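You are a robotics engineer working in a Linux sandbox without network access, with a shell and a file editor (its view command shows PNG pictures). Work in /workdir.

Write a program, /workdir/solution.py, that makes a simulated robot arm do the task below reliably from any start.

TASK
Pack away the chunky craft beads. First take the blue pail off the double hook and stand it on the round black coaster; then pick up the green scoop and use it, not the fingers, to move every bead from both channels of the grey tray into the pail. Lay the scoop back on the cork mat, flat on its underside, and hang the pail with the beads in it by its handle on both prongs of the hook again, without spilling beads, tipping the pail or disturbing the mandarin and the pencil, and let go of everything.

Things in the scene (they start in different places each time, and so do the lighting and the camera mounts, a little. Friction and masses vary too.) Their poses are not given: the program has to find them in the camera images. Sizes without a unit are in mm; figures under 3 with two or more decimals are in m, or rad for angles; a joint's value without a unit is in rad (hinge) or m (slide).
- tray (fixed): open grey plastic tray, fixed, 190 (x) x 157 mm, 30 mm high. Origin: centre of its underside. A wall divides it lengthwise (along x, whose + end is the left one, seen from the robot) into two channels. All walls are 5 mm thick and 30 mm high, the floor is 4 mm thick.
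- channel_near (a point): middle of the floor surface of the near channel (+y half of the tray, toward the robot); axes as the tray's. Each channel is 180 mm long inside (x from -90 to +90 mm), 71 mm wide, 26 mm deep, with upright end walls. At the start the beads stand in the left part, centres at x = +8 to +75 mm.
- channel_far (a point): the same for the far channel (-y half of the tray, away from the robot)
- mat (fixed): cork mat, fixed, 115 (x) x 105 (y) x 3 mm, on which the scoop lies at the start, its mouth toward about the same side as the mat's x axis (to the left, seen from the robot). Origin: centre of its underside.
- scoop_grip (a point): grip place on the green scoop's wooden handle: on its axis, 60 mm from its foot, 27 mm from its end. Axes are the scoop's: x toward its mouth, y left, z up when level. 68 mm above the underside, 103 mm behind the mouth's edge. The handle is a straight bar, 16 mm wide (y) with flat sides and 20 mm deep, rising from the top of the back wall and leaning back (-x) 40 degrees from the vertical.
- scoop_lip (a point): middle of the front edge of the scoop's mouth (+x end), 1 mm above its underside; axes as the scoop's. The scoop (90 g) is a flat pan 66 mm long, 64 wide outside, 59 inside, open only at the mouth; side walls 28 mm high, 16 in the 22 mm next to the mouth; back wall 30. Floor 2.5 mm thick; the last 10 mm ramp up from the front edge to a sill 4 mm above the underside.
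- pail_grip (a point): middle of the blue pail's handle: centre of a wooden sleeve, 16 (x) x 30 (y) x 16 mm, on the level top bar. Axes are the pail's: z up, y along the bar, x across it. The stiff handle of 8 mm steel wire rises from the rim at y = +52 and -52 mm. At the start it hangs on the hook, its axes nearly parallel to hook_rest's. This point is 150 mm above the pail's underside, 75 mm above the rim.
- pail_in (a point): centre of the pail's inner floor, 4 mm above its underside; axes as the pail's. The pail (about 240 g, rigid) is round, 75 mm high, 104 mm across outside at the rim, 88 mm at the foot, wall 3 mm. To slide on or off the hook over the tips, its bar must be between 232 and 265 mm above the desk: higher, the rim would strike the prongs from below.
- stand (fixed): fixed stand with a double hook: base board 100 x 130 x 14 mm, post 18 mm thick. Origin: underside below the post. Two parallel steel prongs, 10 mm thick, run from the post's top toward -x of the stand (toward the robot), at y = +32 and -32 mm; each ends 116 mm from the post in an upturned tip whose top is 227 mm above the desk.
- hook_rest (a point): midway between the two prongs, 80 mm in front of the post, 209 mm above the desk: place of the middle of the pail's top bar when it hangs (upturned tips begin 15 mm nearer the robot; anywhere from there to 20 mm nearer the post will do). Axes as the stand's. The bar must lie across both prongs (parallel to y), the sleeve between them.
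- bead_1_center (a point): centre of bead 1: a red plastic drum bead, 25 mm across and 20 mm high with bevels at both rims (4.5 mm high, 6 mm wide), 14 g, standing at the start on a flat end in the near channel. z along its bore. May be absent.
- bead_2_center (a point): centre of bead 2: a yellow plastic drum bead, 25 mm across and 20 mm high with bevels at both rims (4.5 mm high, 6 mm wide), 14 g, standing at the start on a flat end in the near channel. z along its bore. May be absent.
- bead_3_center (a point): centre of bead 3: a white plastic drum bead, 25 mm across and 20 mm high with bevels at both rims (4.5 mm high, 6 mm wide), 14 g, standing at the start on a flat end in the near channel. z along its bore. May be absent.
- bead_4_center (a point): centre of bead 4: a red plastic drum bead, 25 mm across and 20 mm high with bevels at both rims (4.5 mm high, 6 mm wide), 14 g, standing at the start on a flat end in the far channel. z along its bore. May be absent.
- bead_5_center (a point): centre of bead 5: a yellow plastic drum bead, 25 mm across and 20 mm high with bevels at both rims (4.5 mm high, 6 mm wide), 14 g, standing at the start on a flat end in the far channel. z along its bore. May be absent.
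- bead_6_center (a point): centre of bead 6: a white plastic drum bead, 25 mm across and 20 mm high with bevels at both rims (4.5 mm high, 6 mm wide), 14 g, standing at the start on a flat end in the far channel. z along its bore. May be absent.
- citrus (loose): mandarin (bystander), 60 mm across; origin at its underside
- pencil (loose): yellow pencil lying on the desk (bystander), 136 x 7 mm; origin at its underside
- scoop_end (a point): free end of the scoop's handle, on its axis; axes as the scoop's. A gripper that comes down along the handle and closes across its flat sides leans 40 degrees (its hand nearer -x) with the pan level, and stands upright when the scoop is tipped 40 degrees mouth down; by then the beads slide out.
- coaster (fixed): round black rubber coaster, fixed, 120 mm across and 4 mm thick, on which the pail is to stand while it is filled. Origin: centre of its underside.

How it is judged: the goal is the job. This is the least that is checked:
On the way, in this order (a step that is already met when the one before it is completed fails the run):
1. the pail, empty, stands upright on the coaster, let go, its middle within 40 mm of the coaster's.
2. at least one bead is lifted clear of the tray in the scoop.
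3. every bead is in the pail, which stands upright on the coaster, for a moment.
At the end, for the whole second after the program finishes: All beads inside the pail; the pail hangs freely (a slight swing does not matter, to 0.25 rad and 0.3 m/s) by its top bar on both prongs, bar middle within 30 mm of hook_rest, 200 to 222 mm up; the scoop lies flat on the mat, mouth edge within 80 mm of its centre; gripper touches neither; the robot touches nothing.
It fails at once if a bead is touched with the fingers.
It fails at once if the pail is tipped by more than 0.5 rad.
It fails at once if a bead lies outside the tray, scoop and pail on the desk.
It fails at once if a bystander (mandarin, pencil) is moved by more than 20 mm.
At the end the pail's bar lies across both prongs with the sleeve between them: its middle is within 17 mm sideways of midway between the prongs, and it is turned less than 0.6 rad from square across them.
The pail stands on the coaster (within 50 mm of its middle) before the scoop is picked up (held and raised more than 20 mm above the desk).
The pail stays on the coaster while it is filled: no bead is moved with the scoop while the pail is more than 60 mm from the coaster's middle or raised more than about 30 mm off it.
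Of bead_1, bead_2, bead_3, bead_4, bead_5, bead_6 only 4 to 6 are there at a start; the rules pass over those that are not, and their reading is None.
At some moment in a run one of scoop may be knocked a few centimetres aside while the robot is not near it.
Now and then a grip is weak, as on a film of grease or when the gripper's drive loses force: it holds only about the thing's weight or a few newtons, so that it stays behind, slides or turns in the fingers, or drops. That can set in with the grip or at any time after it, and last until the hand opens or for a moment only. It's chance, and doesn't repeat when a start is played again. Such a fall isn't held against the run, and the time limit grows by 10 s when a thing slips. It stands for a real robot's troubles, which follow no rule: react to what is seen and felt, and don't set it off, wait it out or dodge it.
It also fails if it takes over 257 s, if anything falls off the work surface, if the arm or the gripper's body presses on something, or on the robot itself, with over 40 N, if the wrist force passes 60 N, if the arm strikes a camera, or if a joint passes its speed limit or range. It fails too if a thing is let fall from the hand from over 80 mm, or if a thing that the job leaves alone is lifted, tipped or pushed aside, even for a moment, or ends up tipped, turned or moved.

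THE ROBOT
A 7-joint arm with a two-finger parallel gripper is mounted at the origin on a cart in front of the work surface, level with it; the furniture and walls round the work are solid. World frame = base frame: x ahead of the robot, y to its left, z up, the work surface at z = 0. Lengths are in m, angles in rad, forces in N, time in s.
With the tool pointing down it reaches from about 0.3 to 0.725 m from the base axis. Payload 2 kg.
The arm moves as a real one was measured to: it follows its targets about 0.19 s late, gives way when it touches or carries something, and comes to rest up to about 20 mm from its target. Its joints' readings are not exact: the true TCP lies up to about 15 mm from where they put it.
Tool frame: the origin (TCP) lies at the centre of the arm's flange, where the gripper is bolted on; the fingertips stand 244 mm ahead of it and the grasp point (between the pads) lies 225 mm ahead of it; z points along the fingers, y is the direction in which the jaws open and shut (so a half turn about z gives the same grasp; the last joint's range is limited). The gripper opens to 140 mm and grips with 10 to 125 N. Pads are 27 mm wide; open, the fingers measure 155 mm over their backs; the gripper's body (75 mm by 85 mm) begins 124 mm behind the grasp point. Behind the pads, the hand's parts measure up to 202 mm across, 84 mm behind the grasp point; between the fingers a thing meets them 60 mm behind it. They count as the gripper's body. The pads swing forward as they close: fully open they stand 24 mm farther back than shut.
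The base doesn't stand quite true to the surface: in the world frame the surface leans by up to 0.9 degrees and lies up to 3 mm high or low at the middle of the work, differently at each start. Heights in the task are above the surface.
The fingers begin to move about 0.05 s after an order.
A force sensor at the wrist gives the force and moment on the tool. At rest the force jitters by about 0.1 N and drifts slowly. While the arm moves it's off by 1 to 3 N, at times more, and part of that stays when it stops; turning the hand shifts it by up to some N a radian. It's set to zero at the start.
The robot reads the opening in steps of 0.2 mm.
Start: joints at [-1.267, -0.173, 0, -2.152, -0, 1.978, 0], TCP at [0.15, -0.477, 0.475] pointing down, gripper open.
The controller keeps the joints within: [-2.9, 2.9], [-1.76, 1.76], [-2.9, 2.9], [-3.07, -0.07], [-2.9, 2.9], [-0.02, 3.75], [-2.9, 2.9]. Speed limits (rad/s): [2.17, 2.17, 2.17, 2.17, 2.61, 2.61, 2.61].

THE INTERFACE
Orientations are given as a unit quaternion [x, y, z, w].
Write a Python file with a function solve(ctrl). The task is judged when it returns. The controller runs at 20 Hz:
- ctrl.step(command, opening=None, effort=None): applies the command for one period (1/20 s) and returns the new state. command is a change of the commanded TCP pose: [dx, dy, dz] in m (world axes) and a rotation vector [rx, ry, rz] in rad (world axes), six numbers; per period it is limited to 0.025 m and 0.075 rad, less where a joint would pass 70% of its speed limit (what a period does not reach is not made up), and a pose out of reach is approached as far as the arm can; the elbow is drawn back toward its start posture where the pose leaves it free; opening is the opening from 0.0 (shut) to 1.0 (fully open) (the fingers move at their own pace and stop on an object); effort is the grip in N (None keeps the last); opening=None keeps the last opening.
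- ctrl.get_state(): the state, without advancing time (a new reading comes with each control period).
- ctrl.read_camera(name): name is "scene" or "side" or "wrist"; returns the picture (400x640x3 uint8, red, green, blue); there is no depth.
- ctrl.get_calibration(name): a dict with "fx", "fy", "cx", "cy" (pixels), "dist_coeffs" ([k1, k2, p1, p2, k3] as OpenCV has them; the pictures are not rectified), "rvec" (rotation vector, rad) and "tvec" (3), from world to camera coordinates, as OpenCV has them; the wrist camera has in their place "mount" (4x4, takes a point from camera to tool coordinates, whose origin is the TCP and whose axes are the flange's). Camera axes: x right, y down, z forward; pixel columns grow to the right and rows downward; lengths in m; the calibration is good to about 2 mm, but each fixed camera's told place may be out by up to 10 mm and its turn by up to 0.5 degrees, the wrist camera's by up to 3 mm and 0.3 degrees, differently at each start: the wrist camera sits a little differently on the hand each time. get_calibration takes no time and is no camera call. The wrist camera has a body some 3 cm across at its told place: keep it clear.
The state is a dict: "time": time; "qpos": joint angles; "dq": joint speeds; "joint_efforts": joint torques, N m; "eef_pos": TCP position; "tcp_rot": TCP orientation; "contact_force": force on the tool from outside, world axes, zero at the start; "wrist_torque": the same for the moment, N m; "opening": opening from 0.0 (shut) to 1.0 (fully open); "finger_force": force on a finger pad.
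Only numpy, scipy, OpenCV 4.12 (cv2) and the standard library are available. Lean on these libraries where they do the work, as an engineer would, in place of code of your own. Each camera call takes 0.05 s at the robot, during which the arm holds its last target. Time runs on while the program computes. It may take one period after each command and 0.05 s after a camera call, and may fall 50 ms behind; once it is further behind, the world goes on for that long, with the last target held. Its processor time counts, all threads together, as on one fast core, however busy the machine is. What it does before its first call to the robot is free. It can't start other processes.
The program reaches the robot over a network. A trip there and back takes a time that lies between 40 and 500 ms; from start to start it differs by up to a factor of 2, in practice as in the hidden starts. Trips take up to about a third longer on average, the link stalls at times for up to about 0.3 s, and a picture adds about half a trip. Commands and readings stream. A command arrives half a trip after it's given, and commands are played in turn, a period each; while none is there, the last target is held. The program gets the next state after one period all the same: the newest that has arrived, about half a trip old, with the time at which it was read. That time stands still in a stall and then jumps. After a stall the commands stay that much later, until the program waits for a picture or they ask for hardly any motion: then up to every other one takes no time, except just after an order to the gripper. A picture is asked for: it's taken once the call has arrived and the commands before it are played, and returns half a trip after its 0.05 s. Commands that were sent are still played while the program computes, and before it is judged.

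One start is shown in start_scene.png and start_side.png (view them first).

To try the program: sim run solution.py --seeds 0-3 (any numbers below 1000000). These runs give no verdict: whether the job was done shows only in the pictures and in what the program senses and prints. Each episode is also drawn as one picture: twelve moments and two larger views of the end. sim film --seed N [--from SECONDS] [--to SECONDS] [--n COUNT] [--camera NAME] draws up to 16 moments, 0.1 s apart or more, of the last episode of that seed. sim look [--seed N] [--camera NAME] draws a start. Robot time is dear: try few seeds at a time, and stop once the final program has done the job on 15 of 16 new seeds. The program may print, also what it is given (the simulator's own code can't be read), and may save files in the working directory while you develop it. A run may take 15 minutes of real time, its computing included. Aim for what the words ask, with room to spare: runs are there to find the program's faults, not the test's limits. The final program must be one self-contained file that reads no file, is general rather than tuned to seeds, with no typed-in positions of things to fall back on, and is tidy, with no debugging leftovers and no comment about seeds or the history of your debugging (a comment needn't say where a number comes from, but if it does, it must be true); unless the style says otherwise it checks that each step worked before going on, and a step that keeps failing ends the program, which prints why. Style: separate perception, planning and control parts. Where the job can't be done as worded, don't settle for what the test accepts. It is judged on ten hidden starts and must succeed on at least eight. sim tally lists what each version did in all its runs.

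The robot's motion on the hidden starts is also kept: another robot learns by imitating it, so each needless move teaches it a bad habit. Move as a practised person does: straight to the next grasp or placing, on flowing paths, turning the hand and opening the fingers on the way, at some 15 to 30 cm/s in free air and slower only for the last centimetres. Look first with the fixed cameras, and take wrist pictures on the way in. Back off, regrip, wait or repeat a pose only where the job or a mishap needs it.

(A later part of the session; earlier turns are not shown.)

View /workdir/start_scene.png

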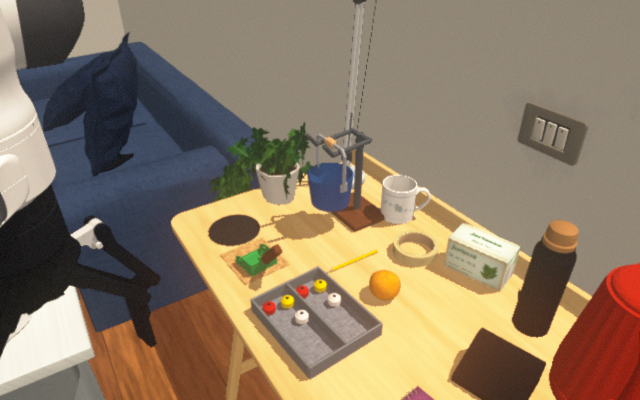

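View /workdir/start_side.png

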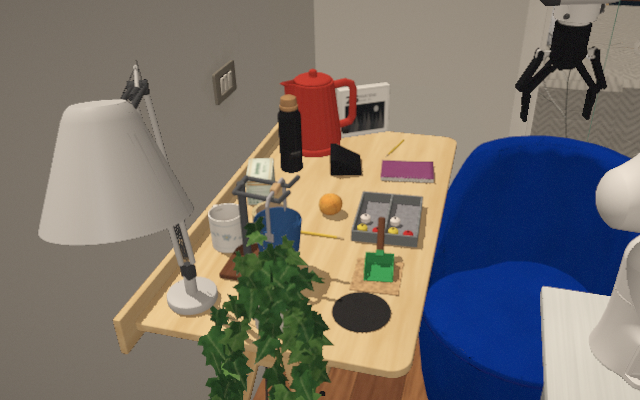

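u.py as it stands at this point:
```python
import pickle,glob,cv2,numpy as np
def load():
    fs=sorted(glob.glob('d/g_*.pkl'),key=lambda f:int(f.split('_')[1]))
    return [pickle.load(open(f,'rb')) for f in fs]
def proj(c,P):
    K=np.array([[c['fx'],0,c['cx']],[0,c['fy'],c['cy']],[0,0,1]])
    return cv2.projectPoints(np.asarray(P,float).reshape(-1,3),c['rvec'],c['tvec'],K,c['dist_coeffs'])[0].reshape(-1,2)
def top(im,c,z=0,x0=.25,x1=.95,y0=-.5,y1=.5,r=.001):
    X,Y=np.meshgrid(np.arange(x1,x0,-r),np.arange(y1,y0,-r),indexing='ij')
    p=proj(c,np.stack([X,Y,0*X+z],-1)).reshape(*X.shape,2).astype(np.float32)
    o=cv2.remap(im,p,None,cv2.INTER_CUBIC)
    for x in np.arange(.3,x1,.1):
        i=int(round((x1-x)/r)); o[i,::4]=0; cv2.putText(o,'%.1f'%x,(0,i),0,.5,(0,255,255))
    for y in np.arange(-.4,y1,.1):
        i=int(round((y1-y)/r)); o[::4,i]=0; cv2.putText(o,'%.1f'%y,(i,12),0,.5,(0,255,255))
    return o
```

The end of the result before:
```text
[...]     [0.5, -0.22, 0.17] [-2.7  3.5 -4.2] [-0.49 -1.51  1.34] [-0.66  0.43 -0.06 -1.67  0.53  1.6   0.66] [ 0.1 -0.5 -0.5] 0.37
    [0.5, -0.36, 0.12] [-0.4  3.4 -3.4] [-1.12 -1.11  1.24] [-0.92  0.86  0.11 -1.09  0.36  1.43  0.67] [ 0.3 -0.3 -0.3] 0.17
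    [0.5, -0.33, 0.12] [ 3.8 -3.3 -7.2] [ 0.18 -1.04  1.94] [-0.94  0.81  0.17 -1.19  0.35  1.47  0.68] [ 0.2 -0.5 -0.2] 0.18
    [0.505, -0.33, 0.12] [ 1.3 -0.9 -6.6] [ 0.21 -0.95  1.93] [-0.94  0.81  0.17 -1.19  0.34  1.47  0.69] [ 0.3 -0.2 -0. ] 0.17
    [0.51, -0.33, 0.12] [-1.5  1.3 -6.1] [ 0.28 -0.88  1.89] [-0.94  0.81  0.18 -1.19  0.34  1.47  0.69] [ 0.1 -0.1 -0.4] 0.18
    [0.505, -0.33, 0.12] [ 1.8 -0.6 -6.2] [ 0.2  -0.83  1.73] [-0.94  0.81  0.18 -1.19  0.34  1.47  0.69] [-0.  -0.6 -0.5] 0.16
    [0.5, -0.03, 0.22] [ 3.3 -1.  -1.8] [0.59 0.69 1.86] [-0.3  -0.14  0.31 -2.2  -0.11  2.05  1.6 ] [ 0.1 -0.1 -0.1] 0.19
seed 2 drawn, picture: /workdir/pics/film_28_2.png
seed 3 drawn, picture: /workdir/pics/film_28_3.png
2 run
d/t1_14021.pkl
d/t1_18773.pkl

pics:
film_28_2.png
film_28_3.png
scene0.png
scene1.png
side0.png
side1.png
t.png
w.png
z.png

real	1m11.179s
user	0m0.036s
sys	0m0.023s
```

```bash
cd /workdir; python3 - <<'E'
from u import *
from scipy.spatial.transform import Rotation as Ro
np.set_printoptions(precision=2,suppress=True,linewidth=200)
d=pickle.load(open('d/t1_14021.pkl','rb'))
ims=[p[0] for p in d['pics']]
ims=[ims[i] for i in (0,1,2,3,4,5,10)]+[d['scene']]
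cv2.imwrite('pics/w.png',np.vstack([np.hstack(ims[i*2:i*2+2]) for i in range(4)])[:,:,::-1])
for i,(p,q,s) in enumerate(d['log'][:120]):
    if i%2==0: print(i,round(s['time'],3),p*1e3,(s['eef_pos']-p)*1e3,s['contact_force'],s['joint_efforts'])
print([round(l[2]['opening'],3) for l in d['log'][118:150]])
E
```

View /workdir/pics/w.png

View /workdir/pics/film_28_2.png

```text
0 0.333 [ 149.7  -477.3   473.27] [-0.04 -0.02  0.01] [-0.1   0.07  0.13] [ -0.37 -26.23  -0.62  24.19   0.62   2.61  -0.02]
2 0.433 [ 150.96 -476.73  473.09] [-1.32 -0.59  0.19] [-0.19 -0.01  0.04] [ -0.4  -26.24  -0.64  24.2    0.65   2.62  -0.05]
4 0.533 [ 155.27 -474.8   472.5 ] [-5.62 -2.52  0.78] [ 0.19 -0.18 -0.05] [ -0.33 -26.24  -0.54  24.16   0.66   2.6   -0.03]
6 0.633 [ 163.83 -470.95  471.32] [-14.19  -6.37   1.95] [-0.18  0.03  0.14] [  0.24 -26.24   0.08  24.09   0.74   2.64   0.05]
8 0.733 [ 177.29 -464.91  469.46] [-27.05 -12.18   3.7 ] [-0.46 -0.27 -0.2 ] [  0.93 -26.22   1.12  23.83   0.97   2.63   0.41]
10 0.825 [ 195.74 -456.62  466.92] [-42.42 -19.25   5.68] [-1.02 -0.12 -0.65] [  1.58 -26.31   1.78  23.81   1.2    2.74   0.59]
12 0.933 [ 218.89 -446.23  463.73] [-56.02 -25.85   7.37] [-1.38 -0.85 -0.37] [  1.82 -26.44   1.97  23.83   1.35   2.99   0.59]
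14 1.025 [ 246.04 -434.03  459.99] [-69.26 -32.26   9.29] [-1.44 -0.23 -0.3 ] [  1.64 -26.39   1.7   23.84   1.37   3.19   0.64]
16 1.133 [ 276.26 -420.46  455.82] [-76.77 -35.91  10.88] [-0.83 -0.25 -0.66] [  1.25 -25.95   1.13  23.83   1.33   3.11   0.59]
18 1.233 [ 308.4  -406.03  451.4 ] [-83.25 -38.41  12.56] [-1.09 -0.11  0.22] [  0.9  -25.57   0.57  23.81   1.31   3.14   0.57]
20 1.333 [ 341.19 -391.31  446.88] [-87.09 -39.2   13.74] [-0.5  -1.01  0.39] [  0.56 -25.39   0.1   23.86   1.31   3.1    0.57]
22 1.433 [ 373.33 -376.88  442.45] [-88.56 -37.71  13.41] [ 0.29 -0.4   0.71] [  0.2  -25.65  -0.34  24.95   1.27   3.07   0.58]
24 1.517 [ 403.56 -363.3   438.29] [-93.04 -36.66  12.43] [-0.76 -0.99 -1.05] [ -0.1  -25.99  -0.75  25.89   1.14   3.19   0.54]
26 1.633 [ 430.72 -351.11  434.54] [-84.18 -28.5    9.57] [-0.57 -0.48 -0.27] [ -0.56 -26.68  -1.08  25.98   0.57   3.2    0.53]
28 1.725 [ 453.87 -340.71  431.35] [-79.7  -24.18   8.75] [ 1.2  -0.6   0.59] [ -0.75 -27.47  -1.17  25.74   0.03   3.17   0.51]
30 1.833 [ 472.34 -332.42  428.81] [-67.68 -17.23   7.4 ] [ 0.3  -0.9  -0.18] [ -0.95 -28.65  -0.94  25.54  -0.39   3.13   0.51]
32 1.925 [ 485.8  -326.37  426.96] [-58.17 -12.62   6.22] [ 0.78 -0.4  -0.7 ] [ -1.08 -29.94  -0.68  25.41  -0.34   3.15   0.49]
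34 2.025 [ 494.37 -322.53  425.77] [-45.22  -7.31   4.19] [-0.    0.43 -0.21] [ -1.13 -31.46  -0.24  25.39  -0.33   2.98   0.5 ]
36 2.125 [ 498.68 -320.59  425.18] [-32.14  -2.62   1.74] [ 0.47 -0.09 -0.17] [ -1.03 -32.9    0.14  25.41  -0.33   2.88   0.49]
38 2.225 [ 499.95 -320.02  425.01] [-20.37   1.19  -0.71] [ 0.75  0.29 -0.4 ] [ -0.95 -34.03  -0.13  25.46  -0.31   2.76   0.51]
40 2.325 [ 500. -320.  425.] [-11.62   3.78  -2.59] [ 0.82 -0.01 -0.53] [ -0.8  -34.75  -0.53  25.5   -0.29   2.62   0.5 ]
42 2.433 [ 500. -320.  425.] [-6.62  4.61 -3.66] [ 0.78 -0.25 -0.36] [ -0.56 -35.04  -0.26  25.51  -0.29   2.58   0.5 ]
44 2.525 [ 500. -320.  425.] [-5.28  3.98 -3.84] [ 0.08 -0.25 -0.57] [ -0.12 -34.99   0.26  25.52  -0.14   2.55   0.51]
46 2.633 [ 500. -320.  425.] [-5.36  2.77 -3.55] [-0.03 -0.14 -0.44] [  0.34 -34.9    0.66  25.5   -0.1    2.54   0.45]
48 2.733 [ 500. -320.  425.] [-5.57  2.01 -3.29] [-0.1  -0.24 -0.44] [  0.4  -34.98   0.64  25.46  -0.     2.5    0.48]
50 2.833 [ 500. -320.  425.] [-5.57  1.76 -3.23] [-0.17 -0.29 -0.49] [  0.33 -35.09   0.53  25.49   0.09   2.53   0.46]
52 2.933 [ 500. -320.  425.] [-5.45  1.81 -3.3 ] [ 0.07 -0.26 -0.42] [  0.24 -35.22   0.39  25.53   0.13   2.53   0.46]
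54 3.025 [ 500. -320.  425.] [-5.32  1.93 -3.38] [-0.04 -0.49 -0.34] [  0.19 -35.33   0.37  25.56   0.18   2.54   0.44]
56 3.133 [ 500. -320.  425.] [-5.21  1.99 -3.46] [-0.04 -0.38 -0.54] [  0.2  -35.45   0.31  25.54   0.27   2.55   0.45]
58 3.233 [ 500. -320.  425.] [-5.16  1.95 -3.51] [-0.01 -0.59 -0.5 ] [  0.21 -35.51   0.24  25.54   0.3    2.53   0.4 ]
60 3.517 [ 500.03 -319.96  425.02] [-5.08  1.81 -3.63] [-0.02 -0.51 -0.42] [  0.2  -35.7    0.24  25.54   0.41   2.53   0.41]
62 3.625 [ 500.71 -319.1   425.38] [-5.7   1.01 -4.01] [-0.   -0.42 -0.59] [  0.17 -35.74   0.16  25.54   0.39   2.55   0.4 ]
64 3.717 [ 503.05 -316.15  426.61] [-8.01 -1.93 -5.22] [-0.13 -0.42 -0.37] [  0.31 -35.77   0.15  25.54   0.45   2.58   0.4 ]
66 3.825 [ 507.7  -310.28  429.05] [-12.46  -7.66  -7.58] [-0.2  -0.52 -0.57] [  0.58 -35.92   0.43  25.63   0.53   2.5    0.47]
68 3.925 [ 515.   -301.06  432.89] [-18.69 -15.73 -10.91] [-0.08 -0.36 -0.36] [  0.99 -36.05   0.77  25.74   0.6    2.38   0.56]
70 4.025 [ 525.01 -288.41  438.16] [-25.82 -25.02 -14.82] [-0.34 -1.1  -0.73] [  1.34 -36.14   1.09  25.83   0.64   2.1    0.56]
72 4.117 [ 537.56 -272.56  444.77] [-33.46 -34.94 -19.09] [-0.21 -1.31 -0.5 ] [  1.59 -36.12   1.55  25.95   0.66   1.77   0.57]
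74 4.225 [ 552.29 -253.95  452.52] [-39.76 -42.54 -22.46] [-0.11 -0.97 -0.72] [  1.49 -36.09   2.09  26.02   0.59   1.77   0.54]
76 4.325 [ 568.68 -233.25  461.15] [-45.9  -49.44 -25.25] [-0.43 -1.32 -1.35] [  1.22 -36.01   2.49  26.05   0.51   1.79   0.58]
78 4.417 [ 586.11 -211.23  470.32] [-51.86 -55.95 -27.71] [-0.42 -0.49 -0.56] [  0.88 -36.     2.38  26.04   0.32   1.8    0.61]
80 4.525 [ 603.89 -188.77  479.68] [-54.22 -57.29 -28.11] [-0.33 -0.48 -0.41] [  0.33 -36.09   1.93  26.     0.02   1.79   0.58]
82 4.625 [ 621.32 -166.75  488.85] [-56.2  -58.01 -28.41] [-1.   -0.04 -0.36] [  0.23 -36.48   1.95  26.08  -0.27   1.78   0.58]
84 4.725 [ 637.71 -146.05  497.48] [-56.15 -56.21 -27.61] [ 0.01 -0.1  -0.78] [ -0.08 -36.97   1.85  26.    -0.26   1.76   0.61]
86 4.825 [ 652.44 -127.44  505.23] [-54.06 -51.9  -25.81] [-0.33  0.32 -0.84] [ -0.52 -37.69   1.76  25.98  -0.24   1.72   0.6 ]
88 4.925 [ 664.99 -111.59  511.84] [-50.13 -45.58 -23.2 ] [ 0.57 -0.18 -1.39] [ -0.87 -38.67   1.76  25.88  -0.27   1.69   0.54]
90 5.025 [675.   -98.94 517.11] [-44.59 -37.84 -20.02] [ 1.05 -0.11 -0.74] [ -1.06 -39.83   1.9   25.82  -0.26   1.71   0.56]
92 5.125 [682.3  -89.72 520.95] [-37.76 -29.24 -16.54] [ 0.72 -0.11 -0.32] [ -0.88 -41.18   2.1   25.73  -0.22   1.71   0.5 ]
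94 5.225 [686.95 -83.85 523.39] [-30.04 -20.22 -13.04] [ 0.29 -0.67 -0.26] [ -1.02 -42.46   1.77  25.73  -0.25   1.69   0.5 ]
96 5.325 [689.29 -80.9  524.62] [-22.11 -11.54  -9.81] [ 0.67 -0.19 -0.05] [ -1.14 -43.68   1.34  25.68  -0.2    1.73   0.51]
98 5.425 [689.97 -80.04 524.98] [-14.85  -4.46  -7.23] [ 0.32  0.5  -0.07] [ -1.26 -44.71   1.3   25.65  -0.23   1.76   0.49]
100 5.525 [690. -80. 525.] [-9.27 -0.33 -5.65] [ 0.61  0.32 -0.57] [ -0.85 -45.57   1.7   25.71  -0.12   1.74   0.5 ]
102 5.625 [690. -80. 525.] [-5.78  0.81 -5.07] [ 0.5  -0.02 -0.46] [ -0.35 -46.14   2.08  25.77   0.1    1.74   0.51]
104 5.725 [690. -80. 525.] [-3.94  0.23 -4.98] [ 0.43 -0.41  0.17] [  0.2  -46.39   2.38  25.94   0.38   1.78   0.47]
106 5.808 [690. -80. 525.] [-3.21 -0.58 -4.94] [ 0.34 -0.34 -0.2 ] [  0.46 -46.46   2.5   25.97   0.57   1.78   0.42]
108 5.925 [690. -80. 525.] [-2.79 -1.33 -4.74] [-0.27 -0.07 -0.71] [  0.52 -46.36   2.41  25.94   0.75   1.79   0.4 ]
110 6.025 [690. -80. 525.] [-2.68 -1.44 -4.47] [-0.11 -0.07 -0.39] [  0.46 -46.27   2.22  25.88   0.93   1.79   0.36]
112 6.125 [690. -80. 525.] [-2.57 -1.3  -4.3 ] [ 0.03  0.1  -0.5 ] [  0.35 -46.33   2.06  25.89   1.07   1.78   0.35]
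114 6.217 [690. -80. 525.] [-2.46 -1.16 -4.29] [-0.23  0.04 -0.23] [  0.31 -46.39   1.94  25.92   1.19   1.81   0.33]
116 6.317 [690. -80. 525.] [-2.37 -1.08 -4.35] [ 0.08  0.14 -0.26] [  0.31 -46.47   1.88  25.95   1.32   1.79   0.28]
118 6.408 [690. -80. 525.] [-2.3  -1.08 -4.41] [ 0.37  0.31 -0.34] [  0.32 -46.52   1.82  25.95   1.47   1.78   0.28]
[1.0, 1.0, 1.0, 0.958, 0.87, 0.782, 0.707, 0.603, 0.528, 0.423, 0.358, 0.35, 0.35, 0.35, 0.35, 0.35, 0.35, 0.35, 0.35, 0.35, 0.35, 0.35, 0.35, 0.35, 0.35, 0.35, 0.35, 0.35, 0.35, 0.35, 0.35, 0.35]
```

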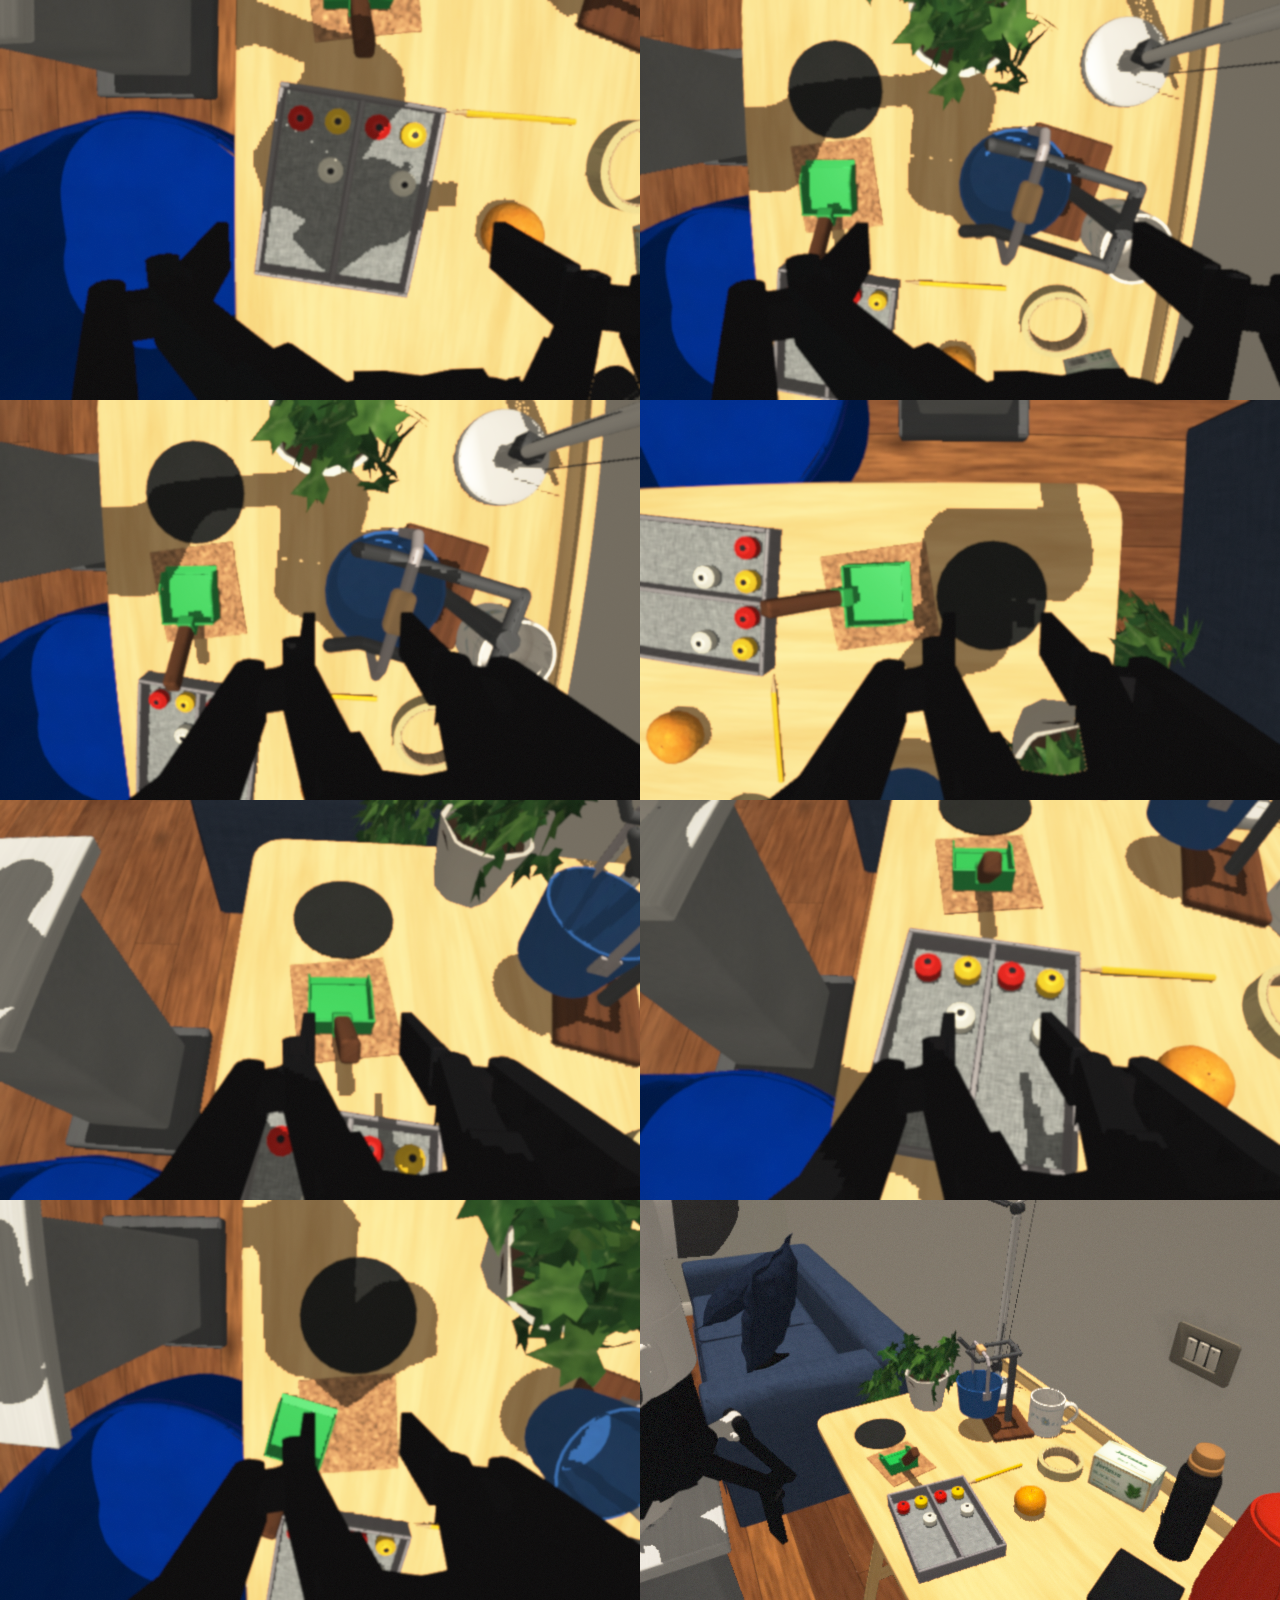

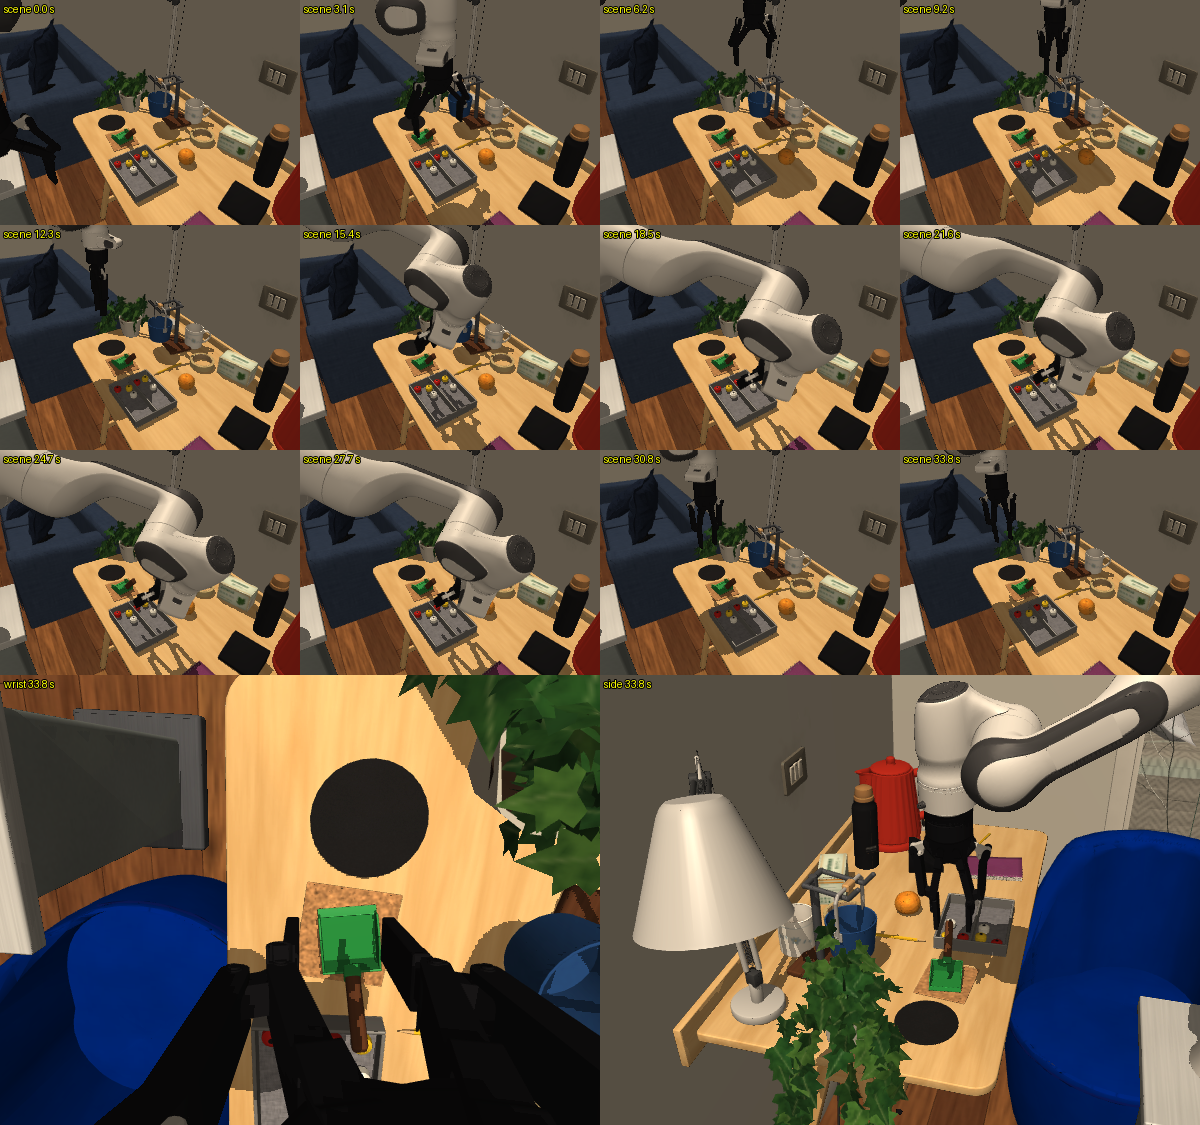

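```bash
cd /workdir; cat > kin.py <<'E'
import numpy as np
DH=[(0,.333,0),(0,0,-np.pi/2),(0,.316,np.pi/2),(.0825,0,np.pi/2),(-.0825,.384,-np.pi/2),(0,0,np.pi/2),(.088,.107,np.pi/2)]
def frames(q):
    T=np.eye(4);o=[]
    for (a,d,al),t in zip(DH,q):
        ca,sa,c,s=np.cos(al),np.sin(al),np.cos(t),np.sin(t)
        T=T@np.array([[c,-s,0,a],[s*ca,c*ca,-sa,-d*sa],[s*sa,c*sa,ca,d*ca],[0,0,0,1]]);o.append(T)
    return o
def jac(q):
    F=frames(q);p=F[-1][:3,3]
    return np.array([np.r_[np.cross(T[:3,2],p-T[:3,3]),T[:3,2]] for T in F]).T
E
python3 - <<'E'
from u import *
from kin import *
from scipy.spatial.transform import Rotation as Ro
from scipy.optimize import least_squares
np.set_printoptions(precision=3,suppress=True,linewidth=200)
for f in ('d/t1_14021.pkl','d/t1_18773.pkl'):
    d=pickle.load(open(f,'rb'));L=d['log']
    q=np.array([l[2]['qpos'] for l in L]);dq=np.array([l[2]['dq'] for l in L]);tau=np.array([l[2]['joint_efforts'] for l in L]);t=np.array([l[2]['time'] for l in L])
    print(frames(q[100])[-1][:3,3]-L[100][2]['eef_pos'],(Ro.from_matrix(frames(q[100])[-1][:3,:3]).inv()*Ro.from_quat(L[100][2]['tcp_rot'])).as_rotvec())
    ddq=np.gradient(dq,axis=0)/.05
    def Y(q):
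        F=frames(q);y=np.zeros((7,28))
        for k,Tk in enumerate(F):
            for j in range(k+1):
                z=F[j][:3,2];y[j,4*k]=np.cross(z,Tk[:3,3]-F[j][:3,3])[2]
                for a in range(3): y[j,4*k+1+a]=np.cross(z,Tk[:3,a])[2]
        return y
    Ys=np.array([Y(x) for x in q]);A=[];B=[]
    for i in range(len(q)):
        for j in range(7):
            if abs(dq[i,j])>.03:
                r=np.zeros(28+14+49);r[:28]=Ys[i,j];r[28+j]=np.sign(dq[i,j]);r[35+j]=dq[i,j];r[42+7*j:49+7*j]=ddq[i];A.append(r);B.append(tau[i,j])
    A=np.array(A);x=np.linalg.lstsq(A,B,rcond=1e-6)[0];print('fric',x[28:35],'visc',x[35:42],'rms',np.std(A@x-B));print(np.diag(x[42:].reshape(7,7)))
    tg=tau-Ys@x[:28]
    Js=np.array([jac(a) for a in q])
    for lag in (1,2,3,4):
        E=np.array([np.r_[L[max(0,i-lag)][0]-L[i][2]['eef_pos'],(Ro.from_quat(L[max(0,i-lag)][1])*Ro.from_quat(L[i][2]['tcp_rot']).inv()).as_rotvec()] for i in range(len(L))])
        def res(p):
            K=np.diag(p[:7])+np.einsum('nij,i,nik->njk',Js,np.repeat(p[7:9],3),Js);D=np.diag(p[9:16])+np.einsum('nij,i,nik->njk',Js,np.repeat(p[16:18],3),Js)
            e=np.einsum('nij,nj->ni',Js,np.linalg.solve(K,(tg+np.einsum('nij,nj->ni',D,dq))[...,None])[...,0])
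            return ((e-E)*[1,1,1,.3,.3,.3]).ravel()*1e3
        p0=np.array([40,30,50,25,35,25,10,750,15,4,6,5,5,3,2,1,37,2.])
        r=least_squares(res,p0,loss='soft_l1');print(lag,np.median(abs(res(p0))),np.median(abs(r.fun)),r.x.round(1))
E
```

```text
[ 0.  0. -0.] [ 0. -0.  0.]
fric [1.097 1.462 0.762 0.93  0.814 0.733 0.498] visc [-2.699 -0.601 -1.43   0.079 -0.022  0.041  0.008] rms 0.31790261383018614
[1.817 1.727 1.28  0.711 0.096 0.013 0.034]
1 2.4824066453575577 1.1374759200434856 [  2.5  37.8   6.4  31.2   5.2  10.4  -7.6 343.1  39.2  -3.2  10.3   3.8   9.2  -1.1   2.4  -2.2  74.6   9.6]
2 2.303899358944249 1.070224105010573 [  0.8  43.3   5.   29.4   3.9   7.2  -7.6 459.6  45.6  -3.4  10.7  -2.5   7.8  -1.3   0.8  -1.7  80.    8.9]
3 2.0407389976225696 1.051236098729018 [  0.5  53.2   4.2  30.6   3.4   6.1  -7.2 576.4  48.8  -2.5  11.7  -4.4   7.5  -1.5  -0.6  -1.2  69.3   7. ]
4 1.9911587400499207 1.1436949499145002 [  0.4  64.3   3.9  34.    3.2   5.7  -7.1 678.   51.   -1.9  11.9  -4.6   7.3  -1.6  -1.8  -0.7  46.6   4.8]
[ 0.  0. -0.] [ 0. -0.  0.]
fric [1.005 1.33  0.918 0.889 0.884 0.748 0.484] visc [-2.489 -0.246 -2.63   0.281 -0.047 -0.12   0.008] rms 0.38338388688402014
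[2.182 1.654 1.481 0.852 0.086 0.048 0.042]
1 2.8656676307333155 1.4048676402138018 [ -0.9  31.8   4.5  28.3   3.3   4.9  -7.6 420.4  49.8  -5.2   9.8  -7.8  10.5  -1.2   1.   -2.3 110.5  14.2]
2 2.6609418971092555 1.2358529969708096 [ -0.3  37.7   4.   29.2   3.2   5.2  -7.  467.8  48.   -4.5  10.3  -6.4   9.8  -1.6   0.3  -1.8 100.1  11.7]
3 2.467920796015009 1.18923433783054 [ -0.1  44.4   3.6  30.6   3.    5.1  -6.7 547.1  49.1  -4.4  10.5  -5.5   9.6  -1.9  -0.7  -1.3  89.5   9.6]
4 2.3313644538211333 1.112074703059447 [ -0.2  49.3   3.4  32.4   2.9   4.7  -6.7 630.8  51.6  -4.1   9.7  -4.9   9.6  -2.2  -2.   -0.8  70.7   7.7]
```

```bash
cd /workdir; cat > t2.py <<'E'
import numpy as np, cv2, pickle, os, time
from scipy.spatial.transform import Rotation as Ro
def R(yaw,lean):
    return Ro.from_euler('z',yaw)*Ro.from_euler('y',-lean)*Ro.from_matrix([[-1,0,0],[0,1,0],[0,0,-1]])
def solve(ctrl):
    s=ctrl.get_state(); p=s['eef_pos'].copy(); r=Ro.from_quat(s['tcp_rot']); log=[]
    def put(pn,rn):
        nonlocal p,r
        s=ctrl.step(np.r_[pn-p,(rn*r.inv()).as_rotvec()]); p,r=pn,rn
        log.append((p,r.as_quat(),s))
    g=np.array([.5,-.28,.22]);r1=R(np.pi/2,.6)
    g0=p+r.apply([0,0,.225]); r0=r; dv=(r1*r0.inv()).as_rotvec(); n=50
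    for i in range(n+40):
        u=min(1,(i+1)/n); u=u**3*(10-15*u+6*u*u)
        rn=Ro.from_rotvec(dv*u)*r0; put(g0+(g-g0)*u-rn.apply([0,0,.225]),rn)
    p0,r0=p,r
    w=2*np.pi*np.array([.21,.13,.17,.11,.19,.23]);w2=2*np.pi*np.array([.7,.9,.55,.8,.62,1.0])
    for i in range(700):
        t=i/20;x=np.sin(w*t)*[.03,.03,.03,.1,.1,.12]+(i>400)*np.sin(w2*(t-20))*[.01,.01,.01,.03,.03,.03]
        put(p0+x[:3],Ro.from_rotvec(x[3:])*r0)
    pickle.dump(log,open('d/t2.pkl','wb'))
E
sim run t2.py --seeds 5; cat > idn.py <<'E'
from u import *
from kin import *
from scipy.spatial.transform import Rotation as Ro
from scipy.optimize import least_squares
from scipy.signal import savgol_filter
np.set_printoptions(precision=3,suppress=True,linewidth=200)
L=pickle.load(open('d/t2.pkl','rb'))
q=np.array([l[2]['qpos'] for l in L]);dq=np.array([l[2]['dq'] for l in L]);tau=np.array([l[2]['joint_efforts'] for l in L]);t=np.array([l[2]['time'] for l in L])
print(np.round(t-np.arange(len(t))*.05,2)[::10])
ddq=savgol_filter(dq,5,2,deriv=1,axis=0)/.05
I=np.arange(100,len(L))
X=np.c_[np.ones(len(q)),q-q[90]];G=np.zeros_like(q)
for j in range(7):
    m=I[abs(dq[I,j])>.02]
    A=np.c_[X,np.sign(dq[:,j]),dq[:,j],ddq];x=np.linalg.lstsq(A[m],tau[m,j],rcond=1e-5)[0];print(j,len(m),x[8:],np.std(A[m]@x-tau[m,j]));G[:,j]=X@x[:8]
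tg=tau-G;Js=np.array([jac(a) for a in q])
for lag in (1,2,3,4):
    E=np.array([np.r_[L[max(0,i-lag)][0]-L[i][2]['eef_pos'],(Ro.from_quat(L[max(0,i-lag)][1])*Ro.from_quat(L[i][2]['tcp_rot']).inv()).as_rotvec()] for i in range(len(L))])
    def res(p):
        K=np.diag(p[:7])+np.einsum('nij,i,nik->njk',Js,np.repeat(p[7:9],3),Js);D=np.diag(p[9:16])+np.einsum('nij,i,nik->njk',Js,np.repeat(p[16:18],3),Js)
        e=np.einsum('nij,nj->ni',Js,np.linalg.solve(K,(tg+np.einsum('nij,nj->ni',D,dq))[...,None])[...,0])
        r=((e-E)*[1,1,1,.3,.3,.3])[I]*1e3;return (r-r.mean(0)).ravel()
    p0=np.array([40,30,50,25,35,25,10,750,15,4,6,5,5,3,2,1,37,2.])
    r=least_squares(res,p0,loss='soft_l1');print(lag,np.median(abs(res(p0))),np.median(abs(r.fun)),r.x.round(1),E[I].mean(0)*1e3)
E
python3 idn.py
```

```text
seed 5: ran (41.07 s)
  peaks (forces smoothed over 0.04 s; joint_speed as a share of its limit): {'wrist_N': 0.89, 'joint_speed': 0.24}
seed 5 drawn, picture: /workdir/pics/film_29_5.png
1 run
[ 0.02  0.02  0.02  0.02 -0.02  0.02  0.02  0.02  0.02  0.02  0.02  0.02  0.02  0.02  0.01  0.02  0.02  0.01  0.01  0.02  0.02  0.02  0.02  0.01  0.01  0.02  0.01  0.01  0.02  0.01  0.02  0.02  0.02
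  0.02  0.02  0.02  0.02  0.01  0.02  0.02  0.02  0.02  0.02  0.01  0.02  0.02  0.02  0.02  0.02  0.02  0.02  0.02  0.02  0.02  0.02 -0.05  0.01  0.02  0.02  0.02  0.01  0.02  0.02  0.02  0.02  0.02
  0.02  0.01 -0.06  0.02  0.01  0.02  0.02  0.02  0.01  0.02  0.01  0.02  0.02]
0 355 [ 0.964 -1.459  2.478 -0.037  1.805 -0.179  0.077 -0.142  0.063] 0.09539497804822111
1 447 [ 1.306  0.367 -0.002  3.207 -0.302 -1.429 -0.102 -0.066 -0.068] 0.17675797093469003
2 215 [ 0.751 -1.261  1.36  -0.387  1.405  0.054  0.096  0.033  0.11 ] 0.0829554236459914
3 502 [ 0.986 -0.308 -0.187 -1.374  0.033  1.124  0.017  0.158 -0.058] 0.08784403469317932
4 372 [ 0.818 -0.138  0.077 -0.103  0.132  0.08   0.092  0.006 -0.002] 0.02848587916389314
5 485 [ 0.721 -0.07  -0.049 -0.067 -0.077  0.124  0.001  0.111 -0.01 ] 0.02597198488717285
6 472 [ 0.538 -0.03  -0.003 -0.018  0.009  0.006 -0.001  0.003  0.042] 0.020185702838507544
1 7.391697135131256 4.185127764704479 [ 42.2  21.9  16.5  16.6  39.3  37.8   8.3 169.2   8.3   5.4   2.9 -11.    5.   13.2  14.2   3.3  44.8   2.1] [-0.971  0.388  4.03   2.209 -0.341 -3.57 ]
2 6.363090509036569 3.365631616659623 [ 39.4  22.7  21.2  18.3  39.3  32.9   8.3 186.6   9.4   4.6   3.5  -7.    5.7  12.2  11.1   3.   45.1   2.3] [-0.993  0.404  4.053  2.439 -0.215 -3.474]
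3 5.286852813869057 2.5286149180974533 [ 37.7  23.9  27.8  19.8  38.6  29.    8.7 208.5  10.6   4.3   4.1  -2.7   6.1  10.7   8.4   2.7  45.    2.5] [-1.022  0.414  4.076  2.678 -0.102 -3.366]
4 4.246706425035556 1.818581316149202 [ 37.6  25.1  35.1  21.6  37.5  26.4   8.9 239.4  11.8   4.3   4.7   1.8   6.6   9.    6.4   2.4  45.1   2.6] [-1.057  0.418  4.1    2.925 -0.    -3.25 ]
```

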